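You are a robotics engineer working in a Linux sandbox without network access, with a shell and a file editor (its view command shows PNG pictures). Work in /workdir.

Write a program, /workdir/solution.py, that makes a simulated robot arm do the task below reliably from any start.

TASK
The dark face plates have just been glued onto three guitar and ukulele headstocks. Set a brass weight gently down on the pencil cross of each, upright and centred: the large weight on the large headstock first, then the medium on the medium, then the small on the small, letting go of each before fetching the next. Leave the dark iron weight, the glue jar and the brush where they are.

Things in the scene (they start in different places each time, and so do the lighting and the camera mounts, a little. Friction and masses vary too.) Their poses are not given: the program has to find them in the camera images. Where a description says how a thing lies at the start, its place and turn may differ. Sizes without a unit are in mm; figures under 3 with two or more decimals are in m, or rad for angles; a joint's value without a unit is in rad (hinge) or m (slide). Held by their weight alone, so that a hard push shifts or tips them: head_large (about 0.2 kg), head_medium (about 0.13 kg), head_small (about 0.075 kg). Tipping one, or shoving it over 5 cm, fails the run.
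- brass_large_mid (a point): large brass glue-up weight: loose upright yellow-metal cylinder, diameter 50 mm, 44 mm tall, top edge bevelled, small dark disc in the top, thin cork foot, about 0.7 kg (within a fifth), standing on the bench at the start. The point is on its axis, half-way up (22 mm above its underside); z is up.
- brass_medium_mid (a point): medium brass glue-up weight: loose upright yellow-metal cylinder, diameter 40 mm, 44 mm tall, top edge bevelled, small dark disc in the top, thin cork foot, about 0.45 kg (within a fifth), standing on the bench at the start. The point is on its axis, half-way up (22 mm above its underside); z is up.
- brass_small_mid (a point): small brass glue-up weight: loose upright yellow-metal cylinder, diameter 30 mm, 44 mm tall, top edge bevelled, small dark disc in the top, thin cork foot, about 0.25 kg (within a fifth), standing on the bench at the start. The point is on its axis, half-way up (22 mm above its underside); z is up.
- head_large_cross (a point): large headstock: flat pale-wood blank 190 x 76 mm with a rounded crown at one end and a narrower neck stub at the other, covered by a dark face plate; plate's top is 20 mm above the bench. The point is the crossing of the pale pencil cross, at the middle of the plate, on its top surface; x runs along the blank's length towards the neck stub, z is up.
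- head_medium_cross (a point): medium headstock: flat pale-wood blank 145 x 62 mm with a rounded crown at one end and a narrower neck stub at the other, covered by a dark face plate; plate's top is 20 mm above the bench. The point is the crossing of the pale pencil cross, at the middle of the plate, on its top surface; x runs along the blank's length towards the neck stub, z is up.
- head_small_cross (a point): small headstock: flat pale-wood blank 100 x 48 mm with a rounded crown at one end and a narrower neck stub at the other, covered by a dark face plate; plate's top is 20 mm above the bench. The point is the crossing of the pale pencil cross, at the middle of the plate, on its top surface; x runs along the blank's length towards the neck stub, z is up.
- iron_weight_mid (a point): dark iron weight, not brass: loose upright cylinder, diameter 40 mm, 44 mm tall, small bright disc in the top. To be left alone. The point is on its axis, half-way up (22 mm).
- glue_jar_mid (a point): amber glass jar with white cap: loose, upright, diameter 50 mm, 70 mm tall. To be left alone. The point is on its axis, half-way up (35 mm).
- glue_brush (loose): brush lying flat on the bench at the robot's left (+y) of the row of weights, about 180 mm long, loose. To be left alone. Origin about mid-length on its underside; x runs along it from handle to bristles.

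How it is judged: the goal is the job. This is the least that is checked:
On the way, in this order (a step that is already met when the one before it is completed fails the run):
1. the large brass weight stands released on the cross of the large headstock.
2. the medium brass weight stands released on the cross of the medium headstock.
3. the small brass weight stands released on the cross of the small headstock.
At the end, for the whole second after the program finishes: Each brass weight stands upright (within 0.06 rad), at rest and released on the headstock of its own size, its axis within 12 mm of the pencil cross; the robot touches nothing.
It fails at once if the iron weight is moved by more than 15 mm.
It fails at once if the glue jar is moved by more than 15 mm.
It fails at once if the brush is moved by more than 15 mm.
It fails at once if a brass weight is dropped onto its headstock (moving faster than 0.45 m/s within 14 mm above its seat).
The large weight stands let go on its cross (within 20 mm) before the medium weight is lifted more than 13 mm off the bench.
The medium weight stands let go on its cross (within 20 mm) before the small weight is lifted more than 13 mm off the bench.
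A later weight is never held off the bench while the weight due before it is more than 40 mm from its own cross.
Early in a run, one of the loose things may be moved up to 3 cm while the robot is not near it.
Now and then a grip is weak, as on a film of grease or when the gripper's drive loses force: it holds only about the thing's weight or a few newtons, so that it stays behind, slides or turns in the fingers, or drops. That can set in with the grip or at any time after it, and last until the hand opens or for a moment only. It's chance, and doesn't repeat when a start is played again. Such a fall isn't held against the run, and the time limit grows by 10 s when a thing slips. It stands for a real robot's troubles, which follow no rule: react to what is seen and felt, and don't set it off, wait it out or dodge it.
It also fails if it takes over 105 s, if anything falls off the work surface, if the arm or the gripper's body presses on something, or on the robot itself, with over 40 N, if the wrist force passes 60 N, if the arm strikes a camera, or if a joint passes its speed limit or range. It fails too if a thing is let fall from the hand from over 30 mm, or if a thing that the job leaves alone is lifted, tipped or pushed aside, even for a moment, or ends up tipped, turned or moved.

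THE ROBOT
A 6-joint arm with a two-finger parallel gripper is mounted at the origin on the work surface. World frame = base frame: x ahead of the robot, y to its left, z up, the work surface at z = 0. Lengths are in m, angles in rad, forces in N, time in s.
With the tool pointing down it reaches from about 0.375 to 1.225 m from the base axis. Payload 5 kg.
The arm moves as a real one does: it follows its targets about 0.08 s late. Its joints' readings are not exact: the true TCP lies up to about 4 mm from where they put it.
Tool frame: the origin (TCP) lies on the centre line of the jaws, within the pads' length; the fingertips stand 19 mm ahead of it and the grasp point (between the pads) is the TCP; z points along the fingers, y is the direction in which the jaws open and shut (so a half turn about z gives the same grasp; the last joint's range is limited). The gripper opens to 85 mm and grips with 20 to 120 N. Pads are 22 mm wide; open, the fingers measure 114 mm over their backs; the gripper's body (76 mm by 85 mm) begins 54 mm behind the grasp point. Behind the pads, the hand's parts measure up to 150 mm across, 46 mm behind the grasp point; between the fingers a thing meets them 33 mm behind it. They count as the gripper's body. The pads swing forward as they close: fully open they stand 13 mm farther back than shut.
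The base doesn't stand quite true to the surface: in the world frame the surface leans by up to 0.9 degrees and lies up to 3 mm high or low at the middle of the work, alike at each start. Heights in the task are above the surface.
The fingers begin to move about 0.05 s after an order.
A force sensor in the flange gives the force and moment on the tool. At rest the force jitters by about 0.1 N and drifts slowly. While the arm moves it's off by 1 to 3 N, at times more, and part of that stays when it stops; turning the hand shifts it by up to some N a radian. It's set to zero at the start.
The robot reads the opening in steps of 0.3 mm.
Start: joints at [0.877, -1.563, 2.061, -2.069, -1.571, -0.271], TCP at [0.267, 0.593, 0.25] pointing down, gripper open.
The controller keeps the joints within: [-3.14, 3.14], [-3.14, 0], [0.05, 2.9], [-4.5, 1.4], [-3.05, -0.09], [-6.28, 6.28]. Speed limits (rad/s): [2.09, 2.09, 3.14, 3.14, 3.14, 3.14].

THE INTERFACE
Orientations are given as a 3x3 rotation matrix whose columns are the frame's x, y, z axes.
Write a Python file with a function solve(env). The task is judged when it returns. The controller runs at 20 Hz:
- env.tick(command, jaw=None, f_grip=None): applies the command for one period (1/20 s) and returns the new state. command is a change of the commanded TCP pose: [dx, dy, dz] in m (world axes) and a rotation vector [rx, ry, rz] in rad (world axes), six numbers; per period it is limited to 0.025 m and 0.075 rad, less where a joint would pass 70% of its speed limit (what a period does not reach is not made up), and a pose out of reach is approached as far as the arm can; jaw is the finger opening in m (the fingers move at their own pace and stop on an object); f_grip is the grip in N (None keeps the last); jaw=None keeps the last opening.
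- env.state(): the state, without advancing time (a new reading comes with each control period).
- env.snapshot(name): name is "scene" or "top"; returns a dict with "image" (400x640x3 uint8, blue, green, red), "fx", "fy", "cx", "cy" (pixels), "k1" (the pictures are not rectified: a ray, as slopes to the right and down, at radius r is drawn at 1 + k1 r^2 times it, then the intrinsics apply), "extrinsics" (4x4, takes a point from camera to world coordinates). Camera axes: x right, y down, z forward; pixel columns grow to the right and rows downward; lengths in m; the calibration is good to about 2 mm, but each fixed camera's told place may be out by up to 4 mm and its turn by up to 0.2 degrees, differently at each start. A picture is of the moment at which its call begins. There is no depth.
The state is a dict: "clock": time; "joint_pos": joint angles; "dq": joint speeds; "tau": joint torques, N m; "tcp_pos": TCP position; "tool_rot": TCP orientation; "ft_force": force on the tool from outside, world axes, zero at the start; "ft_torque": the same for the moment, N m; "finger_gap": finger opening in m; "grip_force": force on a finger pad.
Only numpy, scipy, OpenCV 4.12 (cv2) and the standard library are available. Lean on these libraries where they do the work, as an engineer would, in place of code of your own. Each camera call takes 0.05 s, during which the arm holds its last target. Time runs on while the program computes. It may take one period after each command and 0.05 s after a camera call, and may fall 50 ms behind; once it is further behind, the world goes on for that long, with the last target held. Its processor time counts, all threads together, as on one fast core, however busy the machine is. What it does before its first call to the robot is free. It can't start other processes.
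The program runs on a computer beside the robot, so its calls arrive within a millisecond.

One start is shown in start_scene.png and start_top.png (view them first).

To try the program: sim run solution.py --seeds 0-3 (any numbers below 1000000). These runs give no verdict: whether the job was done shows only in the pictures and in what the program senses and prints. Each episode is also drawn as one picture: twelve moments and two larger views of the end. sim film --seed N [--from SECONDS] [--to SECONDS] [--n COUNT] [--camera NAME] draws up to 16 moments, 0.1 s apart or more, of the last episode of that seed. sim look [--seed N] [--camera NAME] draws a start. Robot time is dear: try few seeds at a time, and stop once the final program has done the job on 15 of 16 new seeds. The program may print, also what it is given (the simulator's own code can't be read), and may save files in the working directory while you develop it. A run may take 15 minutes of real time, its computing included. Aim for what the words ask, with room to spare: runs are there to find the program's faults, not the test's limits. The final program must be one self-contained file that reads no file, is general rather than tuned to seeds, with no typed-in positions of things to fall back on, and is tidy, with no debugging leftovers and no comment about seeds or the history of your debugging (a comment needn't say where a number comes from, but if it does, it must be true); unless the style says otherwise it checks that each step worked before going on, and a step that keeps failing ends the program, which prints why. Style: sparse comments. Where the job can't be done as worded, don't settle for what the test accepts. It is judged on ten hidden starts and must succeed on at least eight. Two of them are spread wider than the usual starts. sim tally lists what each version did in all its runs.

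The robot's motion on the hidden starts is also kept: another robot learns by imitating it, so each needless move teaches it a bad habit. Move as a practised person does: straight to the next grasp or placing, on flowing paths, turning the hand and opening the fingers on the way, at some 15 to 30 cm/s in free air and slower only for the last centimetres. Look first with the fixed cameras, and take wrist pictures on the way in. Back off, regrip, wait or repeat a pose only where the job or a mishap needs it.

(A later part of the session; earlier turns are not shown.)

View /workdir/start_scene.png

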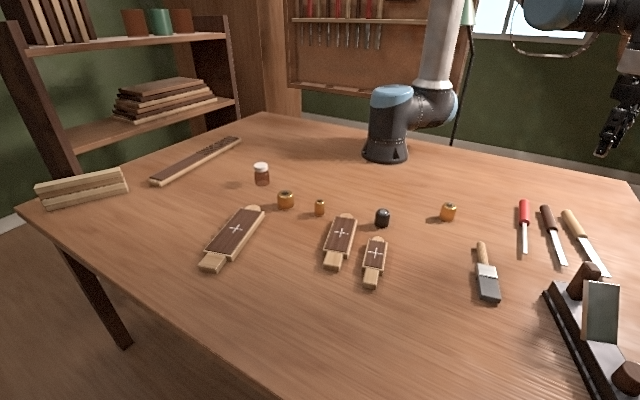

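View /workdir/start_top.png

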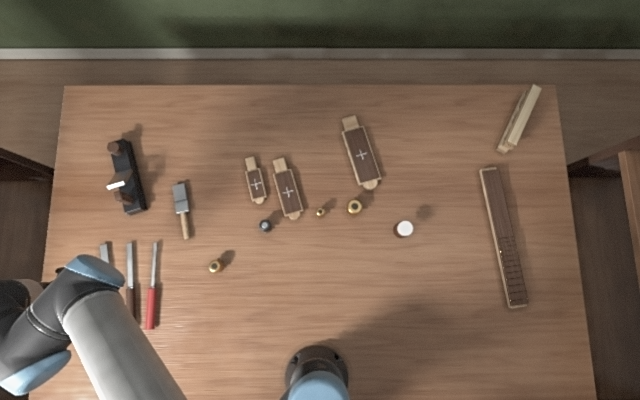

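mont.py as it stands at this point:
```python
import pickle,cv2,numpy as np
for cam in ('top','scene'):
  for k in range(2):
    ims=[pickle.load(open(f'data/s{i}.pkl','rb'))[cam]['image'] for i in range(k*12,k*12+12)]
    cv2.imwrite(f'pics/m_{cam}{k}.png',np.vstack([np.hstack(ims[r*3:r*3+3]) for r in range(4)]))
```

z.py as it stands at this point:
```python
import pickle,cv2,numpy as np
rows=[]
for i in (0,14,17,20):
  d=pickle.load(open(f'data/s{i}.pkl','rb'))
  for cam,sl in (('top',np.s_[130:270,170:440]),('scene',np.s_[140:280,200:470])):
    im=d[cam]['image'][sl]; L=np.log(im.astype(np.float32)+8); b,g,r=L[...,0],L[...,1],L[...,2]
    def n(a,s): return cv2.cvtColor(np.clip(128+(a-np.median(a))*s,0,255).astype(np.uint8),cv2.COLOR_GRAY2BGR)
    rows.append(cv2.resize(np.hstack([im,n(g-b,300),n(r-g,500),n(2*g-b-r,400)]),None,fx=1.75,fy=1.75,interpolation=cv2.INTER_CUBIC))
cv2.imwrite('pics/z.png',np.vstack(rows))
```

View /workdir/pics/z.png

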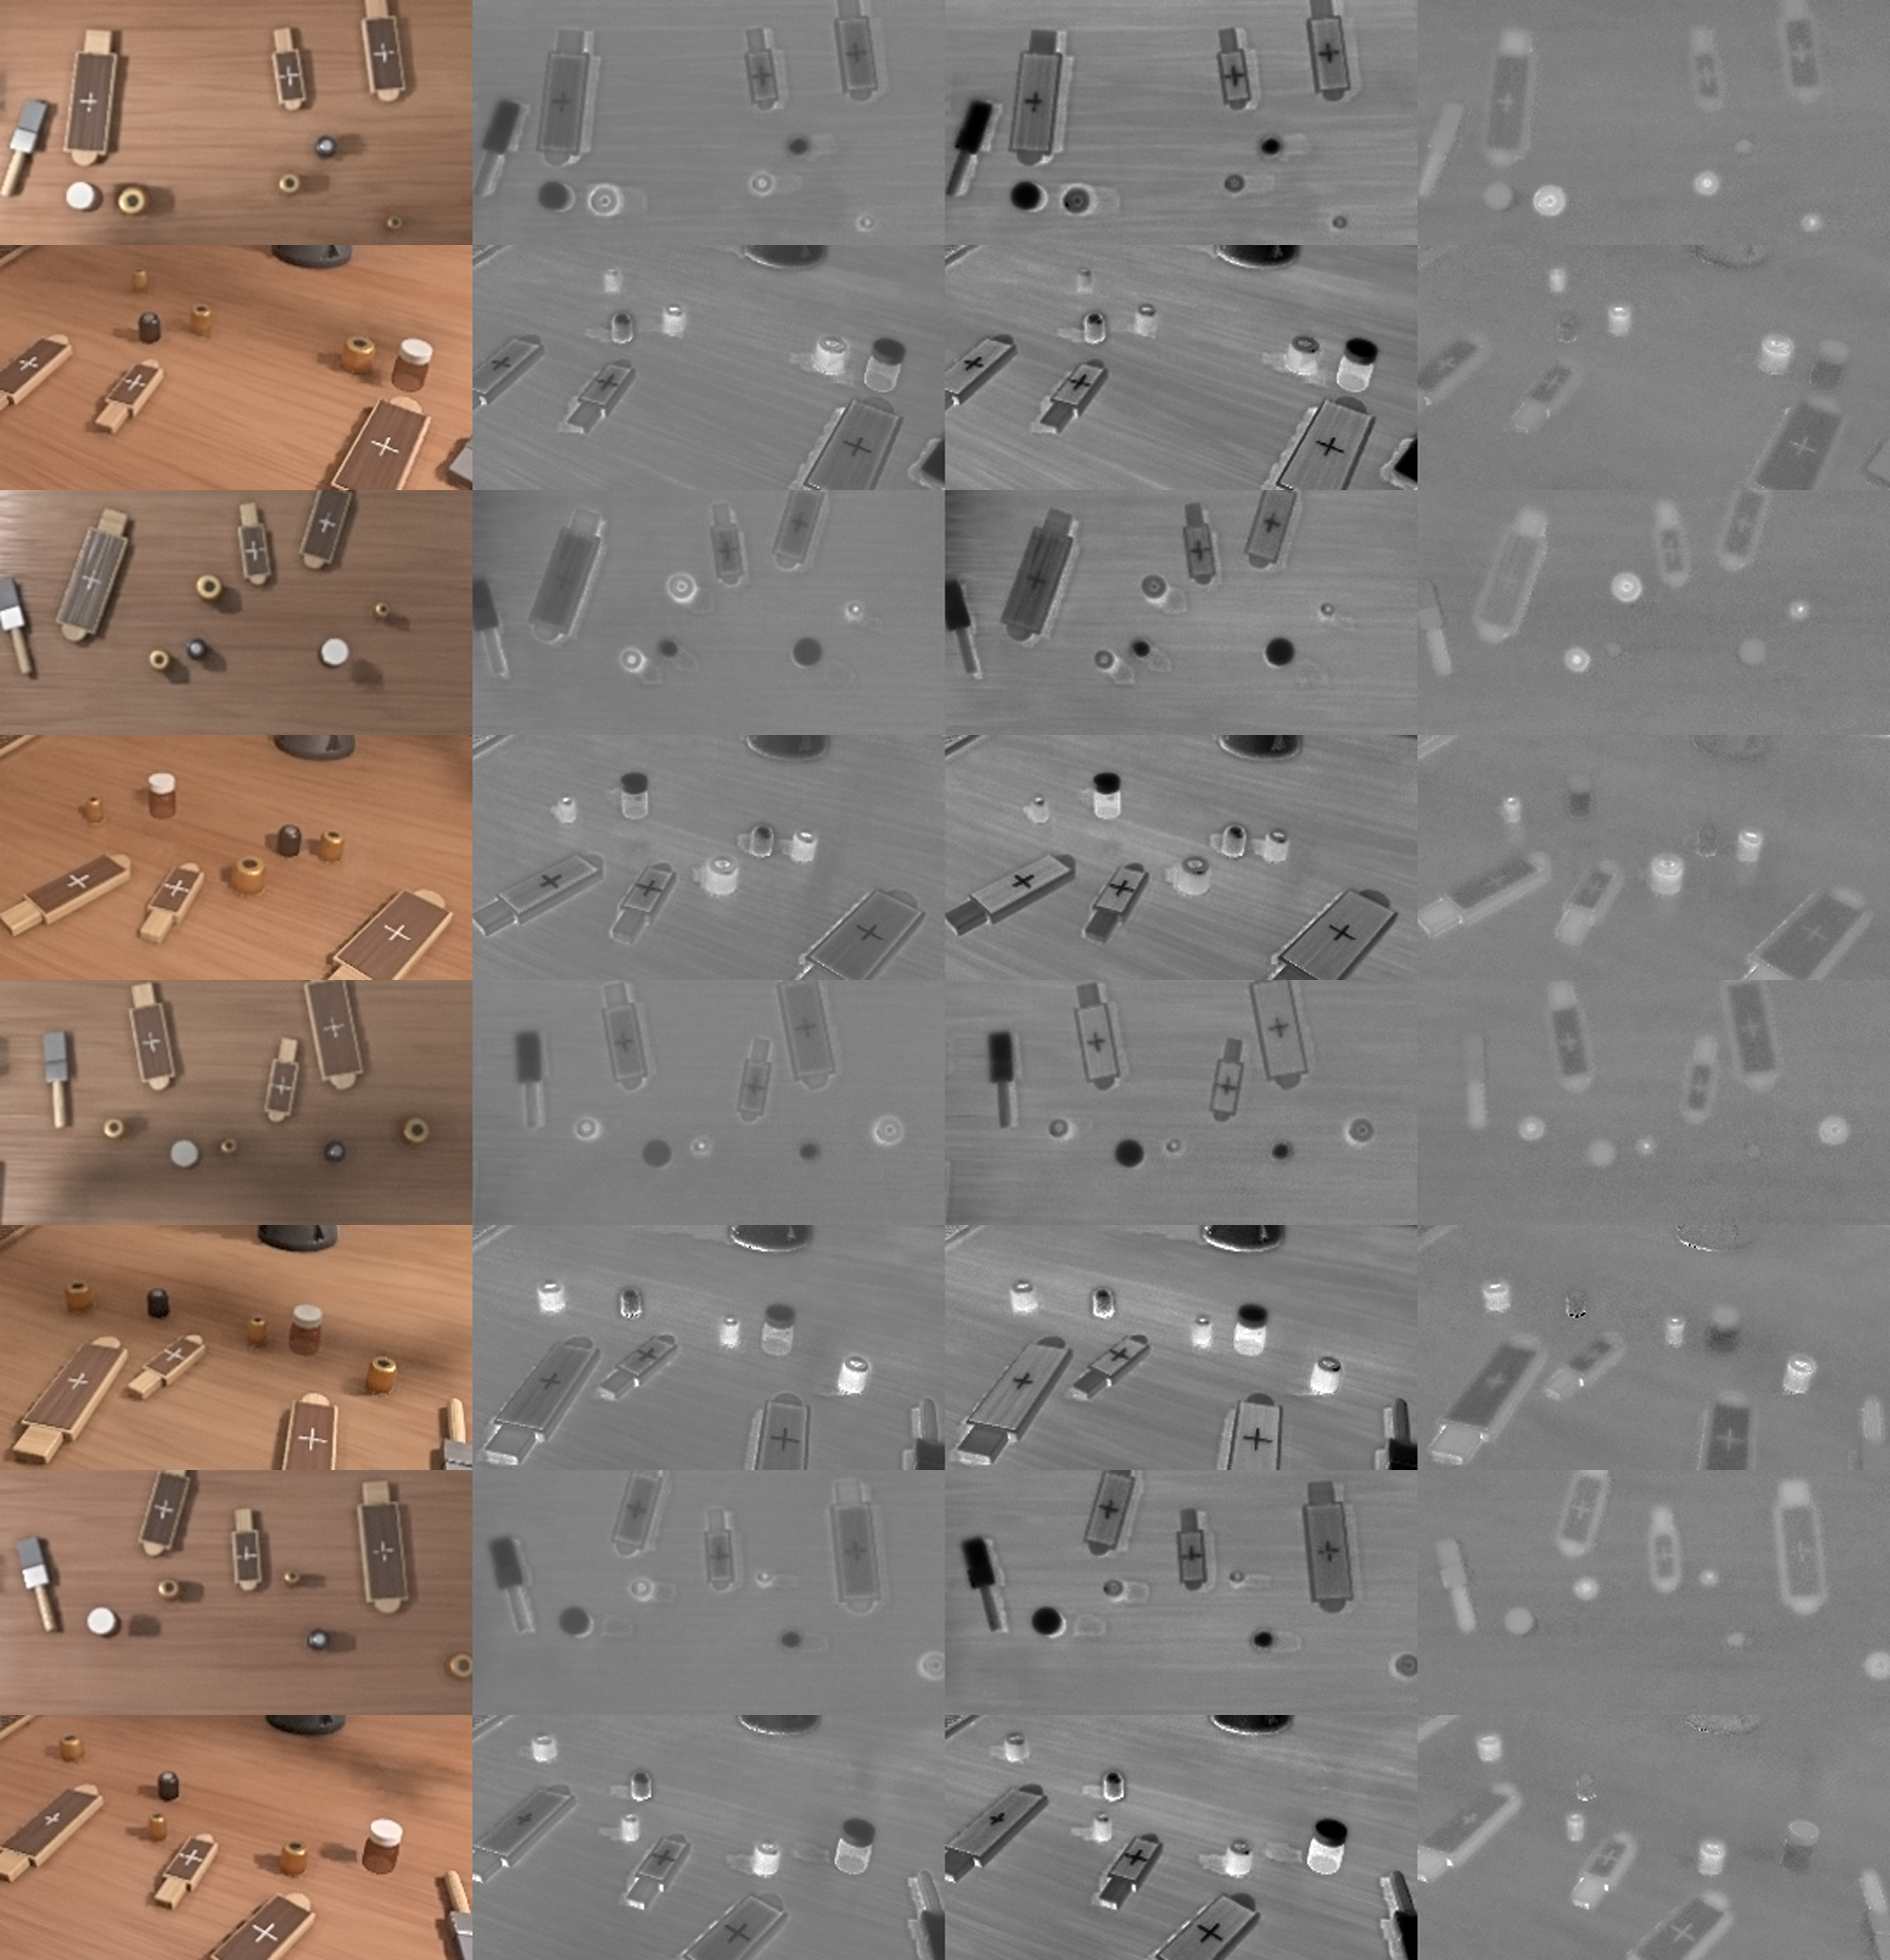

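```bash
cd /workdir; cat > v0.py <<'E'
import pickle,cv2,numpy as np,time
def proj(s,P):
    E=s['extrinsics']; q=(P-E[:3,3])@E[:3,:3]; u=q[...,:2]/q[...,2:]
    u=u*(1+s['k1']*(u**2).sum(-1,keepdims=True))
    return (u*[s['fx'],s['fy']]+[s['cx'],s['cy']]).astype(np.float32)
def patch(s,im,c,yaw,z,hx,hy,res):
    a=np.arange(-round(hx/res),round(hx/res)+1)*res; b=np.arange(-round(hy/res),round(hy/res)+1)*res
    A,B=np.meshgrid(a,b,indexing='ij'); C,S=np.cos(yaw),np.sin(yaw)
    P=np.stack([c[0]+C*A-S*B,c[1]+S*A+C*B,0*A+z],-1)
    return cv2.remap(im,proj(s,P),None,cv2.INTER_CUBIC,borderMode=cv2.BORDER_REPLICATE)
def feat(im):
    L=np.log(im.astype(np.float32)+8); return 2*L[...,1]-L[...,0]-L[...,2], L[...,1]
def tm(L,W,yaw,res,h):
    a=np.arange(-round(h/res),round(h/res)+1)*res; A,B=np.meshgrid(a,a,indexing='ij'); C,S=np.cos(yaw),np.sin(yaw)
    x=C*A+S*B;y=-S*A+C*B
    def box(cx,hx,hy): return np.clip(.5-np.maximum(abs(x-cx)-hx,abs(y)-hy)/res,0,1)
    t=np.maximum(box(0,L/2,W/2),box(L/2+.02,.025,W*.3))-2*box(0,L/2-.004,W/2-.004)
    return t.astype(np.float32)
acc={}
for i in range(24):
    d=pickle.load(open(f'data/s{i}.pkl','rb')); s=d['top']; Y,G=feat(s['image'])
    m=patch(s,cv2.GaussianBlur(Y,(0,0),.7),(.7,0),0,.02,.36,.55,.003)
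    out=[]
    for L,W in ((.19,.076),(.145,.062),(.1,.048)):
        best=(0,)
        for yaw in np.arange(-.5,.5,.02):
            t=tm(L,W,yaw,.003,L/2+.05); r=cv2.matchTemplate(m,t,cv2.TM_CCORR)*0+cv2.matchTemplate(m,t,cv2.TM_CCOEFF)/np.linalg.norm(t)
            _,v,_,p=cv2.minMaxLoc(r)
            if v>best[0]: best=(v,.7+(p[1]+t.shape[0]//2-m.shape[0]//2)*.003,(p[0]+t.shape[0]//2-m.shape[1]//2)*.003,yaw)
        out.append(np.round(best,3))
        acc.setdefault(L,[]).append(patch(s,s['image'],best[1:3],best[3],.02,.16,.06,.0005))
    print(i,*out)
cv2.imwrite('pics/z.png',np.hstack([np.median(v,0).astype(np.uint8) for v in acc.values()]))
E
python3 v0.py
```

View /workdir/pics/z.png

```text
0 [ 1.114  0.574  0.303 -0.06 ] [ 0.99   0.595  0.303 -0.1  ] [ 0.799  0.622  0.309 -0.2  ]
1 [2.381 0.916 0.405 0.06 ] [2.066 0.937 0.036 0.   ] [ 1.657  0.961  0.288 -0.08 ]
2 [1.714 0.598 0.33  0.24 ] [1.477 0.616 0.336 0.24 ] [1.122 0.643 0.333 0.36 ]
3 [ 1.756  0.682 -0.042  0.06 ] [ 1.563  0.7   -0.039  0.   ] [ 1.145  0.724 -0.033  0.   ]
4 [ 1.437  0.574  0.114 -0.02 ] [1.292 0.592 0.114 0.   ] [0.967 0.619 0.108 0.12 ]
5 [0.962 0.619 0.282 0.22 ] [ 0.981  0.556  0.075 -0.34 ] [ 0.94   0.574  0.069 -0.3  ]
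6 [2.332 0.862 0.405 0.48 ] [2.124 0.871 0.426 0.   ] [1.79  0.895 0.45  0.3  ]
7 [ 1.745  0.607 -0.081  0.02 ] [ 1.575  0.628 -0.081  0.   ] [ 1.146  0.655 -0.075 -0.06 ]
8 [ 1.775  0.574 -0.102 -0.06 ] [ 1.536  0.592 -0.102  0.   ] [ 1.077  0.652 -0.291  0.12 ]
9 [1.868 0.544 0.303 0.24 ] [1.528 0.562 0.309 0.24 ] [1.046 0.589 0.306 0.36 ]
10 [ 1.394  0.688 -0.066 -0.12 ] [ 1.313  0.706 -0.069 -0.1  ] [ 1.01   0.733 -0.063 -0.2  ]
11 [ 1.411  0.517 -0.258 -0.18 ] [ 1.146  0.532 -0.261 -0.14 ] [ 0.822  0.562 -0.258 -0.2  ]
12 [0.798 0.547 0.285 0.22 ] [0.718 0.568 0.291 0.2  ] [ 0.73   0.472 -0.279 -0.5  ]
13 [1.604 0.559 0.012 0.3  ] [1.42  0.577 0.018 0.3  ] [ 1.183  0.484  0.375 -0.2  ]
14 [0.615 0.565 0.21  0.48 ] [1.159 0.466 0.069 0.2  ] [1.149 0.487 0.084 0.08 ]
15 [0.927 0.703 0.126 0.18 ] [ 1.07   0.562 -0.24   0.2  ] [ 0.929  0.58  -0.234  0.2  ]
16 [ 1.402  0.595  0.327 -0.06 ] [ 1.332  0.613  0.327 -0.06 ] [1.044 0.733 0.042 0.12 ]
17 [ 1.47   0.67  -0.114  0.18 ] [ 1.271  0.688 -0.111  0.18 ] [ 0.918  0.712 -0.102  0.12 ]
18 [ 2.571  0.874 -0.078 -0.5  ] [2.285 0.883 0.138 0.   ] [ 1.906  0.91  -0.411  0.2  ]
19 [ 1.763  0.694 -0.096 -0.02 ] [ 1.475  0.712 -0.096  0.   ] [ 1.033  0.739 -0.102  0.12 ]
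20 [ 0.658  0.604 -0.255  0.08 ] [ 0.838  0.622 -0.252  0.08 ] [ 0.792  0.649 -0.255  0.18 ]
21 [ 2.241  0.895 -0.381 -0.5  ] [ 1.948  0.913 -0.39  -0.5  ] [ 1.607  0.928 -0.45  -0.36 ]
22 [ 0.949  0.601  0.003 -0.06 ] [ 0.989  0.619  0.003 -0.06 ] [ 0.858  0.652 -0.162  0.   ]
23 [ 1.91   0.661 -0.228 -0.3  ] [ 1.712  0.676 -0.231 -0.3  ] [ 1.296  0.706 -0.234 -0.36 ]
```

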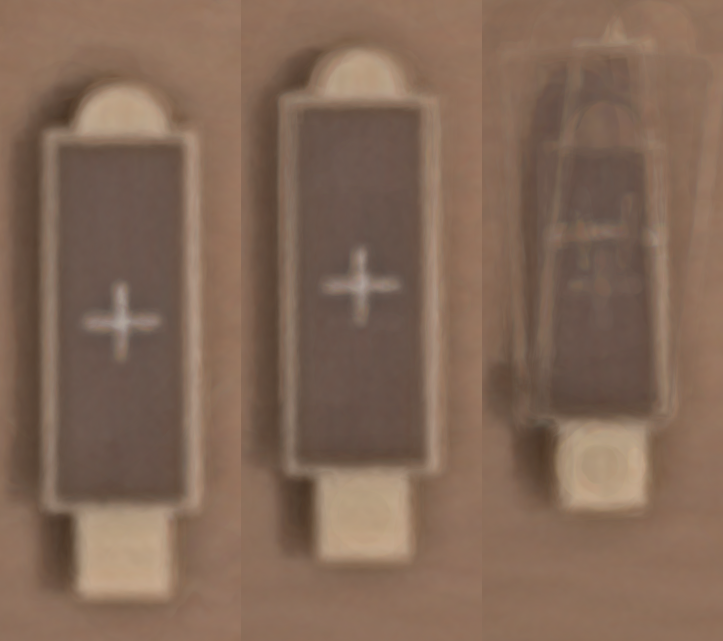

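```bash
cd /workdir; cat > vis.py <<'E'
"""Sets three brass weights on the pencil crosses of their headstocks, largest first."""
import itertools
from collections import deque

import cv2
import numpy as np
from scipy.optimize import least_squares
from scipy.spatial.transform import Rotation

cv2.setNumThreads(1)

SIZES = ("large", "medium", "small")
WEIGHT_H = 0.044
PLATE_H = 0.020

# Looks relative to the bench, in log colour: (lightness, yellowness, greyness).
PALE = (0.30, 0.10, 0.10)
PLATE = (-0.35, -0.03, 0.10)
PENCIL = (0.50, 0.03, 0.40)
BRASS_SIDE = (-0.25, 0.25, -0.45)
BRASS_TOP = (0.25, 0.25, -0.10)
DARK_DISC = (-0.80, 0.22, 0.00)
IRON = (-0.80, 0.03, 0.35)
BRIGHT_DISC = (0.20, 0.03, 0.50)
AMBER = (-0.50, -0.08, -0.25)
CAP = (0.55, 0.07, 0.45)
BRISTLE = (0.05, 0.05, 0.55)
CHANNEL_GAIN = np.array([0.3, 1.5, 0.45], np.float32)


class Failure(Exception):
    pass


# ---------------------------------------------------------------- the things

def box(x0, x1, width, z0, z1):
    return np.array(list(itertools.product((x0, x1), (-width / 2, width / 2), (z0, z1))))


def drum(radius, z0, z1, x=0.0):
    a = np.linspace(0, 2 * np.pi, 20, endpoint=False)
    return np.vstack([np.c_[x + radius * np.cos(a), radius * np.sin(a), np.full(20, z)] for z in (z0, z1)])


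def turn(yaw):
    c, s = np.cos(yaw), np.sin(yaw)
    return np.array([[c, -s, 0], [s, c, 0], [0, 0, 1.0]])


class Thing:
    """Convex coloured parts, listed in drawing order; pos is the middle of the underside."""

    def __init__(self, name, parts, height, radius=None):
        self.name, self.parts, self.height, self.radius = name, parts, height, radius
        self.points = np.vstack([points for points, _ in parts])
        self.pos, self.yaw = None, 0.0


def headstock(size, length, width):
    end, rim, top = length / 2, 0.004, PLATE_H
    return Thing(f"{size} headstock", [
        (drum(0.32 * width, 0, top - 0.003, -end), PALE),
        (box(end, end + 0.045, 0.62 * width, 0, top - 0.003), PALE),
        (box(-end, end, width, 0, top - 0.002), PALE),
        (box(rim - end, end - rim, width - 2 * rim, top - 0.002, top), PLATE),
        (box(-0.019, 0.019, 0.0025, top, top), PENCIL),
        (box(-0.00125, 0.00125, 0.038, top, top), PENCIL)], top)


def weight(name, radius, side, face, disc):
    top = WEIGHT_H
    body = np.vstack([drum(radius, 0.001, top - 0.005), drum(radius - 0.004, top, top)])
    return Thing(name, [(body, side), (drum(radius - 0.003, top - 0.002, top), face),
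                        (drum(0.42 * radius, top, top), disc)], top, radius)


def glue_jar():
    return Thing("glue jar", [(drum(0.025, 0, 0.056), AMBER), (drum(0.025, 0.056, 0.070), CAP)], 0.070, 0.025)


def glue_brush():
    return Thing("brush", [(box(-0.09, 0, 0.02, 0, 0.016), PALE), (box(0, 0.09, 0.042, 0, 0.014), BRISTLE)], 0.018)


# ---------------------------------------------------------------- vision

def draw(thing, to_pixels, shape, blur):
    """The thing's expected looks, and a mask of it with a border of bench."""
    fine = 4
    canvas = np.zeros((shape[0] * fine, shape[1] * fine, 4), np.float32)
    for points, looks in thing.parts:
        corners = ((to_pixels(points) + 0.5) * fine - 0.5) * 16
        cv2.fillConvexPoly(canvas, cv2.convexHull(np.rint(corners).astype(np.int32)), (*looks, 1), shift=4)
    canvas = cv2.GaussianBlur(cv2.resize(canvas, shape[::-1], interpolation=cv2.INTER_AREA), (0, 0), blur)
    mask = cv2.dilate((canvas[..., 3] > 0.2).astype(np.uint8), np.ones((3, 3), np.uint8), iterations=2)
    return canvas[..., :3] * CHANNEL_GAIN, mask


def peak(scores):
    """Best score and its sub-pixel (column, row); a peak on the border does not count."""
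    _, best, _, (c, r) = cv2.minMaxLoc(scores)
    if not (0 < r < scores.shape[0] - 1 and 0 < c < scores.shape[1] - 1):
        return 0.0, np.array([c, r], float)
    return best, np.array([c + vertex(*scores[r, c - 1:c + 2]), r + vertex(*scores[r - 1:r + 2, c])])


def vertex(before, at, after):
    return float(np.clip(0.5 * (after - before) / max(2 * at - before - after, 1e-9), -1, 1))


class View:
    """One picture; fix is a correction (turn, shift) to the camera's told pose."""

    def __init__(self, shot, fix=np.zeros(6)):
        self.shot = shot
        self.focal, self.centre = np.array([shot["fx"], shot["fy"]]), np.array([shot["cx"], shot["cy"]])
        mix = np.array([[0, 1, 0], [-1, 2, -1], [1, 0, -1]], np.float32) * CHANNEL_GAIN[:, None]
        self.looks = cv2.transform(cv2.LUT(shot["image"], np.log(np.arange(256, dtype=np.float32) + 12)), mix)
        self.correct(fix)

    def correct(self, fix):
        told = np.asarray(self.shot["extrinsics"])
        self.rot = Rotation.from_rotvec(fix[:3]).as_matrix() @ told[:3, :3]
        self.origin = told[:3, 3] + fix[3:]

    def project(self, points):
        q = (points - self.origin) @ self.rot
        slope = q[..., :2] / q[..., 2:]
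        return slope * (1 + self.shot["k1"] * (slope ** 2).sum(-1, keepdims=True)) * self.focal + self.centre

    def unproject(self, pixel, z):
        drawn = slope = (pixel - self.centre) / self.focal
        for _ in range(4):
            slope = drawn / (1 + self.shot["k1"] * slope @ slope)
        ray = self.rot @ np.append(slope, 1)
        return self.origin + ray * (z - self.origin[2]) / ray[2]

    def match(self, thing, pos, rot, reach):
        """Slides the thing's drawing up to reach pixels; returns the score and the new position."""
        outline = self.project(thing.points @ rot.T + pos)
        lo, hi = np.floor(outline.min(0)).astype(int) - 3, np.ceil(outline.max(0)).astype(int) + 4
        a, b = np.maximum(lo - reach, 0), np.minimum(hi + reach, self.looks.shape[1::-1])
        if np.any(b - a < hi - lo + 2):
            return 0.0, pos
        drawing, mask = draw(thing, lambda p: self.project(p @ rot.T + pos) - lo, tuple(hi - lo)[::-1], 0.6)
        scores = cv2.matchTemplate(self.looks[a[1]:b[1], a[0]:b[0]], drawing, cv2.TM_CCOEFF_NORMED, mask=mask)
        score, at = peak(np.nan_to_num(scores, posinf=0, neginf=0))
        up = np.array([0, 0, thing.height])
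        return score, self.unproject(self.project(pos + up) + a + at - lo, pos[2] + thing.height) - up

    def locate(self, thing, pos, yaw, reach, turning=False):
        score, pos = self.match(thing, pos, turn(yaw), reach)
        if turning and thing.radius is None:
            for step in (0.08, 0.08, 0.04):
                yaw += step * vertex(*(self.match(thing, pos, turn(yaw + d), 3)[0] for d in (-step, 0, step)))
        if score > 0:
            score, pos = self.match(thing, pos, turn(yaw), 2)
        return score, pos, yaw

    def search(self, things):
        """Likely (pos, yaw) of each of the things, which share a height, anywhere in front of the robot."""
        cell, half, middle = 0.005, 116, np.array([0.62, 0.0])
        steps = np.arange(-half, half + 1) * cell
        x, y = np.meshgrid(middle[0] + steps, middle[1] + steps)
        pixels = self.project(np.dstack([x, y, np.full_like(x, things[0].height)])).astype(np.float32)
        plan = cv2.remap(cv2.GaussianBlur(self.looks, (0, 0), 0.6), pixels, None, cv2.INTER_LINEAR)
        inside = (x > 0.25) & (x < 1.0) & (abs(y) < 0.52)
        found = []
        for thing in things:
            n = int(np.linalg.norm(thing.points[:, :2], axis=1).max() / cell) + 3
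            ...
E
echo
```

```bash
cd /workdir; python3 - <<'E'
s=open('vis.py').read()
s=s[:s.index('    def search(self, things)')]
s+='''    def search(self, thing, count):
        """The likeliest (pos, yaw) of the thing anywhere in front of the robot, from a plan view."""
        cell = 0.004 if thing.radius else 0.007
        x, y = np.meshgrid(np.arange(0.2, 1.02, cell), np.arange(-0.56, 0.56, cell))
        pixels = self.project(np.dstack([x, y, np.full_like(x, thing.height)])).astype(np.float32)
        plan = cv2.remap(cv2.GaussianBlur(self.looks, (0, 0), cell / 0.007), pixels, None, cv2.INTER_LINEAR)
        best, yaws = np.zeros(x.shape), np.zeros(x.shape)
        for yaw in [0.0] if thing.radius else np.arange(-np.pi, np.pi, np.pi / 15):
            rot = turn(yaw)[:2]
            w, h = (np.abs(thing.points @ rot.T).max(0) / cell).astype(int) + 3
            drawing, _ = draw(thing, lambda p: p @ rot.T / cell + (w, h), (2 * h + 1, 2 * w + 1), 0.7)
            scores = np.pad(cv2.matchTemplate(plan, drawing, cv2.TM_CCOEFF_NORMED), ((h, h), (w, w)))
            yaws[scores > best] = yaw
            best = np.maximum(best, scores)
        found = []
        for _ in range(count):
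            i = np.unravel_index(best.argmax(), best.shape)
            found.append((np.array([x[i], y[i], 0.0]), yaws[i]))
            best[np.hypot(x - x[i], y - y[i]) < (0.03 if thing.radius else 0.05)] = 0
        return found
'''
open('vis.py','w').write(s)
E
cat > t1.py <<'E'
import pickle,time
from vis import *
np.set_printoptions(precision=3,suppress=True,linewidth=200)
th=[headstock(*a) for a in zip(SIZES,(.19,.145,.1),(.076,.062,.048))]+[weight(n,r,BRASS_SIDE,BRASS_TOP,DARK_DISC) for n,r in zip(SIZES,(.025,.02,.015))]+[weight('iron',.02,IRON,IRON,BRIGHT_DISC),glue_jar(),glue_brush()]
res={}
for i in range(24):
    d=pickle.load(open(f'data/s{i}.pkl','rb')); t0=time.process_time(); T,S=View(d['top']),View(d['scene'])
    line=''
    for t in th:
        c=[]
        for p,y in T.search(t,4):
            s,p,y=T.locate(t,p,y,4,True); s2,p2,_=S.locate(t,p,y,5)
            c.append((s,s2,p,y,p2))
        c.sort(key=lambda c:-c[0]-c[1]); res[i,t.name]=c[0]
        line+='%.2f/%.2f(%.2f/%.2f) '%(c[0][0],c[0][1],c[1][0],c[1][1])
    print(i,line,'%.2f'%(time.process_time()-t0))
pickle.dump(res,open('res.pkl','wb'))
E
python3 t1.py
```

```text
0 0.66/0.62(0.40/0.33) 0.76/0.71(0.52/0.00) 0.68/0.64(0.49/0.00) 0.69/0.72(0.65/0.72) 0.76/0.77(0.62/0.78) 0.74/0.82(0.55/0.68) 0.69/0.60(0.41/0.28) 0.92/0.90(0.68/0.00) 0.60/0.00(0.57/0.00)  2.32
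1 0.80/0.86(0.50/0.00) 0.77/0.81(0.60/0.74) 0.70/0.85(0.57/0.69) 0.72/0.81(0.57/0.68) 0.67/0.81(0.56/0.75) 0.54/0.76(0.48/0.74) 0.63/0.56(0.42/0.00) 0.90/0.92(0.62/0.00) 0.73/0.83(0.61/0.00)  2.06
2 0.65/0.70(0.37/0.40) 0.79/0.77(0.52/0.61) 0.72/0.68(0.00/0.57) 0.72/0.67(0.55/0.55) 0.59/0.61(0.50/0.66) 0.49/0.58(0.00/0.55) 0.66/0.50(0.38/0.27) 0.91/0.83(0.61/0.00) 0.62/0.63(0.00/0.60)  2.10
3 0.76/0.72(0.45/0.30) 0.76/0.76(0.54/0.63) 0.56/0.56(0.52/0.58) 0.76/0.73(0.66/0.70) 0.77/0.76(0.50/0.68) 0.59/0.71(0.60/0.68) 0.63/0.50(0.39/0.32) 0.90/0.91(0.63/0.00) 0.60/0.65(0.00/0.59)  2.25
4 0.74/0.70(0.40/0.34) 0.77/0.74(0.53/0.61) 0.71/0.69(0.53/0.55) 0.78/0.79(0.56/0.66) 0.67/0.74(0.55/0.71) 0.65/0.74(0.49/0.65) 0.80/0.62(0.33/0.00) 0.90/0.88(0.64/0.00) 0.60/0.71(0.57/0.64)  2.28
5 0.64/0.77(0.36/0.51) 0.71/0.85(0.49/0.67) 0.72/0.80(0.48/0.62) 0.75/0.73(0.63/0.63) 0.71/0.69(0.61/0.69) 0.69/0.76(0.54/0.62) 0.61/0.52(0.39/0.30) 0.88/0.89(0.55/0.00) 0.54/0.69(0.49/0.69)  2.26
6 0.76/0.66(0.42/0.41) 0.79/0.64(0.00/0.48) 0.70/0.54(0.48/0.52) 0.72/0.66(0.64/0.64) 0.76/0.74(0.52/0.54) 0.58/0.65(0.55/0.65) 0.63/0.51(0.40/0.31) 0.91/0.88(0.59/0.00) 0.65/0.57(0.00/0.47)  2.32
7 0.81/0.76(0.44/0.41) 0.75/0.72(0.55/0.66) 0.76/0.70(0.51/0.60) 0.82/0.81(0.63/0.68) 0.72/0.78(0.62/0.76) 0.67/0.75(0.49/0.69) 0.60/0.56(0.44/0.16) 0.91/0.90(0.65/0.00) 0.60/0.69(0.52/0.54)  2.25
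8 0.79/0.76(0.00/0.59) 0.82/0.74(0.55/0.67) 0.70/0.65(0.47/0.00) 0.77/0.74(0.70/0.68) 0.82/0.77(0.59/0.66) 0.63/0.73(0.64/0.69) 0.71/0.58(0.23/0.00) 0.92/0.83(0.65/0.00) 0.63/0.70(0.58/0.58)  2.31
9 0.69/0.75(0.44/0.48) 0.75/0.79(0.50/0.62) 0.77/0.74(0.00/0.58) 0.81/0.76(0.65/0.71) 0.70/0.80(0.59/0.72) 0.61/0.79(0.48/0.72) 0.67/0.49(0.36/0.31) 0.89/0.86(0.71/0.00) 0.49/0.72(0.47/0.67)  1.85
10 0.82/0.83(0.44/0.44) 0.75/0.72(0.43/0.40) 0.76/0.71(0.51/0.00) 0.78/0.70(0.58/0.67) 0.67/0.75(0.57/0.66) 0.65/0.70(0.51/0.64) 0.62/0.57(0.36/0.00) 0.92/0.76(0.68/0.00) 0.69/0.73(0.64/0.62)  1.89
11 0.76/0.76(0.43/0.24) 0.64/0.68(0.54/0.66) 0.60/0.67(0.47/0.58) 0.78/0.82(0.61/0.72) 0.66/0.83(0.56/0.76) 0.54/0.71(0.46/0.70) 0.63/0.61(0.32/0.24) 0.93/0.91(0.68/0.00) 0.58/0.70(0.53/0.63)  2.24
12 0.67/0.71(0.47/0.64) 0.67/0.86(0.51/0.63) 0.58/0.80(0.49/0.67) 0.70/0.72(0.56/0.66) 0.64/0.70(0.51/0.67) 0.58/0.67(0.41/0.69) 0.70/0.62(0.32/0.28) 0.90/0.89(0.69/0.00) 0.62/0.66(0.56/0.61)  2.57
13 0.79/0.80(0.48/0.46) 0.65/0.80(0.56/0.68) 0.77/0.79(0.52/0.60) 0.68/0.80(0.67/0.73) 0.75/0.81(0.51/0.70) 0.58/0.79(0.54/0.74) 0.65/0.58(0.33/0.37) 0.91/0.91(0.66/0.00) 0.51/0.67(0.00/0.61)  2.54
14 0.45/0.61(0.32/0.38) 0.74/0.83(0.00/0.50) 0.67/0.78(0.45/0.00) 0.73/0.78(0.57/0.66) 0.68/0.76(0.59/0.68) 0.66/0.73(0.48/0.67) 0.64/0.58(0.34/0.33) 0.90/0.92(0.62/0.00) 0.53/0.64(0.50/0.00)  2.59
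15 0.71/0.87(0.56/0.64) 0.85/0.82(0.51/0.69) 0.57/0.76(0.54/0.69) 0.79/0.67(0.56/0.63) 0.68/0.71(0.58/0.64) 0.62/0.62(0.48/0.64) 0.64/0.55(0.41/0.00) 0.89/0.86(0.64/0.00) 0.62/0.66(0.52/0.61)  2.57
16 0.62/0.75(0.51/0.62) 0.75/0.86(0.44/0.29) 0.79/0.82(0.48/0.67) 0.74/0.75(0.60/0.61) 0.68/0.68(0.57/0.69) 0.59/0.66(0.51/0.61) 0.65/0.51(0.35/0.00) 0.92/0.92(0.73/0.00) 0.64/0.67(0.56/0.62)  2.63
17 0.78/0.67(0.43/0.34) 0.72/0.57(0.55/0.58) 0.73/0.64(0.52/0.53) 0.80/0.79(0.57/0.64) 0.66/0.73(0.62/0.76) 0.60/0.70(0.46/0.65) 0.74/0.47(0.37/0.35) 0.91/0.93(0.58/0.00) 0.68/0.63(0.00/0.47)  2.48
18 0.81/0.86(0.47/0.55) 0.63/0.78(0.56/0.74) 0.70/0.79(0.52/0.68) 0.74/0.79(0.55/0.65) 0.64/0.74(0.52/0.73) 0.61/0.74(0.35/0.24) 0.73/0.58(0.40/0.36) 0.91/0.93(0.64/0.00) 0.63/0.67(0.58/0.60)  2.35
19 0.83/0.75(0.53/0.54) 0.84/0.72(0.54/0.63) 0.62/0.54(0.00/0.59) 0.71/0.81(0.66/0.76) 0.77/0.84(0.54/0.70) 0.59/0.78(0.58/0.76) 0.70/0.58(0.42/0.35) 0.90/0.87(0.69/0.00) 0.00/0.60(0.55/0.00)  2.18
20 0.83/0.75(0.39/0.37) 0.73/0.71(0.61/0.65) 0.73/0.62(0.56/0.58) 0.79/0.83(0.59/0.69) 0.68/0.79(0.66/0.77) 0.65/0.78(0.53/0.71) 0.63/0.56(0.44/0.00) 0.92/0.90(0.64/0.08) 0.61/0.67(0.54/0.61)  2.13
21 0.81/0.00(0.39/0.41) 0.82/0.73(0.57/0.00) 0.77/0.68(0.50/0.00) 0.80/0.59(0.51/0.61) 0.61/0.69(0.59/0.64) 0.69/0.72(0.38/0.58) 0.72/0.43(0.29/0.16) 0.88/0.82(0.71/0.00) 0.60/0.00(0.58/0.00)  1.91
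22 0.80/0.71(0.46/0.00) 0.82/0.75(0.52/0.32) 0.77/0.70(0.54/0.64) 0.82/0.78(0.67/0.65) 0.76/0.71(0.65/0.72) 0.61/0.65(0.60/0.59) 0.70/0.60(0.41/0.23) 0.93/0.90(0.63/0.00) 0.75/0.68(0.00/0.50)  2.07
23 0.82/0.80(0.31/0.24) 0.66/0.63(0.40/0.41) 0.74/0.64(0.00/0.00) 0.81/0.75(0.65/0.68) 0.78/0.75(0.53/0.68) 0.59/0.67(0.54/0.67) 0.64/0.54(0.36/0.34) 0.90/0.91(0.63/0.00) 0.56/0.68(0.51/0.56)  1.79
```

```bash
cd /workdir; cat > t2.py <<'E'
import pickle,time
from vis import *
np.set_printoptions(precision=2,suppress=True,linewidth=200)
exec(open('t1.py').read().split('\n')[3])
res=pickle.load(open('res.pkl','rb'))
D=[pickle.load(open(f'data/s{i}.pkl','rb')) for i in range(24)]
rows=[]
for cam in('top','scene'):
  V=[View(d[cam]) for d in D]; row=[]
  for t in th:
    ps=[];X=[];Y=[]
    for i,v in enumerate(V):
        s,s2,p,y,p2=res[i,t.name]
        if cam=='scene': p=p2
        if cam=='scene' and t.radius: y=np.arctan2(*(v.origin-p)[1::-1])
        a,b=np.meshgrid(np.arange(-.15,.15,.0007),np.arange(-.05,.05,.0005),indexing='ij')
        if t.radius: a=a/1.4
        P=np.dstack([a,b,0*a+t.height])@turn(y).T+p
        ps.append(cv2.remap(v.shot['image'],v.project(P).astype(np.float32),None,cv2.INTER_CUBIC))
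        o=v.project(t.points@turn(y).T+p); lo,hi=np.floor(o.min(0)).astype(int)-3,np.ceil(o.max(0)).astype(int)+4
        cols=[]
        for k in range(len(t.parts)):
            u=Thing('',[(q,(1.*(j==k),0,0)) for j,(q,_) in enumerate(t.parts)],0)
            dr,m=draw(u,lambda q:v.project(q@turn(y).T+p)-lo,tuple(hi-lo)[::-1],.6); cols.append(dr[...,0][m>0]/CHANNEL_GAIN[0])
        A=np.array(cols).T; B=v.looks[lo[1]:hi[1],lo[0]:hi[0]][m>0]/CHANNEL_GAIN
        X.append(A-A.mean(0));Y.append(B-B.mean(0))
    X=np.vstack(X);Y=np.vstack(Y);c=np.linalg.lstsq(X,Y,rcond=None)[0]
    print(cam,t.name,*c,'res',(Y-X@c).std(0))
    row.append(np.median(ps,0).astype(np.uint8))
  rows.append(np.hstack(row))
cv2.imwrite('pics/z.png',np.vstack(rows))
E
python3 t2.py
```

View /workdir/pics/z.png

```text
top large headstock [0.48 0.05 0.12] [0.53 0.06 0.12] [0.54 0.04 0.18] [-0.04 -0.04  0.14] [0.59 0.   0.41] [0.73 0.01 0.44] res [0.15 0.02 0.04]
top medium headstock [0.46 0.05 0.11] [0.54 0.06 0.12] [0.51 0.04 0.18] [-0.07 -0.04  0.13] [0.79 0.01 0.47] [0.71 0.02 0.43] res [0.15 0.02 0.04]
top small headstock [0.43 0.05 0.12] [0.55 0.06 0.13] [0.54 0.04 0.19] [-0.06 -0.02  0.13] [ 0.73 -0.01  0.47] [0.81 0.03 0.44] res [0.16 0.02 0.04]
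top large [-0.19  0.09 -0.2 ] [0.44 0.12 0.07] [-0.25  0.14  0.05] res [0.17 0.02 0.05]
top medium [-0.23  0.08 -0.2 ] [0.47 0.1  0.11] [-0.25  0.17 -0.04] res [0.18 0.02 0.05]
top small [-0.22  0.07 -0.18] [0.45 0.07 0.14] [-0.21  0.16 -0.11] res [0.18 0.02 0.05]
top iron [-0.49 -0.01 -0.  ] [-0.27  0.01  0.22] [0.54 0.05 0.39] res [0.19 0.01 0.04]
top glue jar [-0.57 -0.02 -0.13] [0.58 0.05 0.32] res [0.13 0.01 0.04]
top brush [0.46 0.06 0.08] [0.46 0.02 0.35] res [0.27 0.02 0.06]
scene large headstock [0.52 0.04 0.22] [0.3  0.06 0.12] [0.38 0.05 0.18] [-0.15 -0.07  0.12] [0.79 0.01 0.61] [0.84 0.02 0.63] res [0.18 0.03 0.09]
scene medium headstock [0.5  0.05 0.21] [0.26 0.06 0.1 ] [0.34 0.05 0.16] [-0.2  -0.06  0.09] [0.93 0.02 0.67] [0.89 0.02 0.65] res [0.19 0.02 0.09]
scene small headstock [0.56 0.04 0.25] [0.27 0.06 0.12] [0.36 0.05 0.17] [-0.18 -0.05  0.1 ] [ 0.87 -0.01  0.65] [0.89 0.02 0.63] res [0.19 0.02 0.09]
scene large [-0.19  0.11 -0.31] [0.16 0.11 0.05] [-0.66  0.16 -0.19] res [0.17 0.04 0.1 ]
scene medium [-0.23  0.11 -0.33] [0.21 0.1  0.09] [-0.68  0.21 -0.28] res [0.16 0.04 0.1 ]
scene small [-0.22  0.1  -0.3 ] [0.27 0.07 0.16] [-0.71  0.21 -0.45] res [0.15 0.03 0.09]
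scene iron [-0.86 -0.   -0.12] [-0.51 -0.02  0.13] [0.15 0.01 0.42] res [0.22 0.03 0.15]
scene glue jar [-0.48 -0.05 -0.22] [0.43 0.03 0.38] res [0.16 0.02 0.09]
scene brush [0.46 0.06 0.13] [0.32 0.01 0.45] res [0.26 0.03 0.1 ]
```

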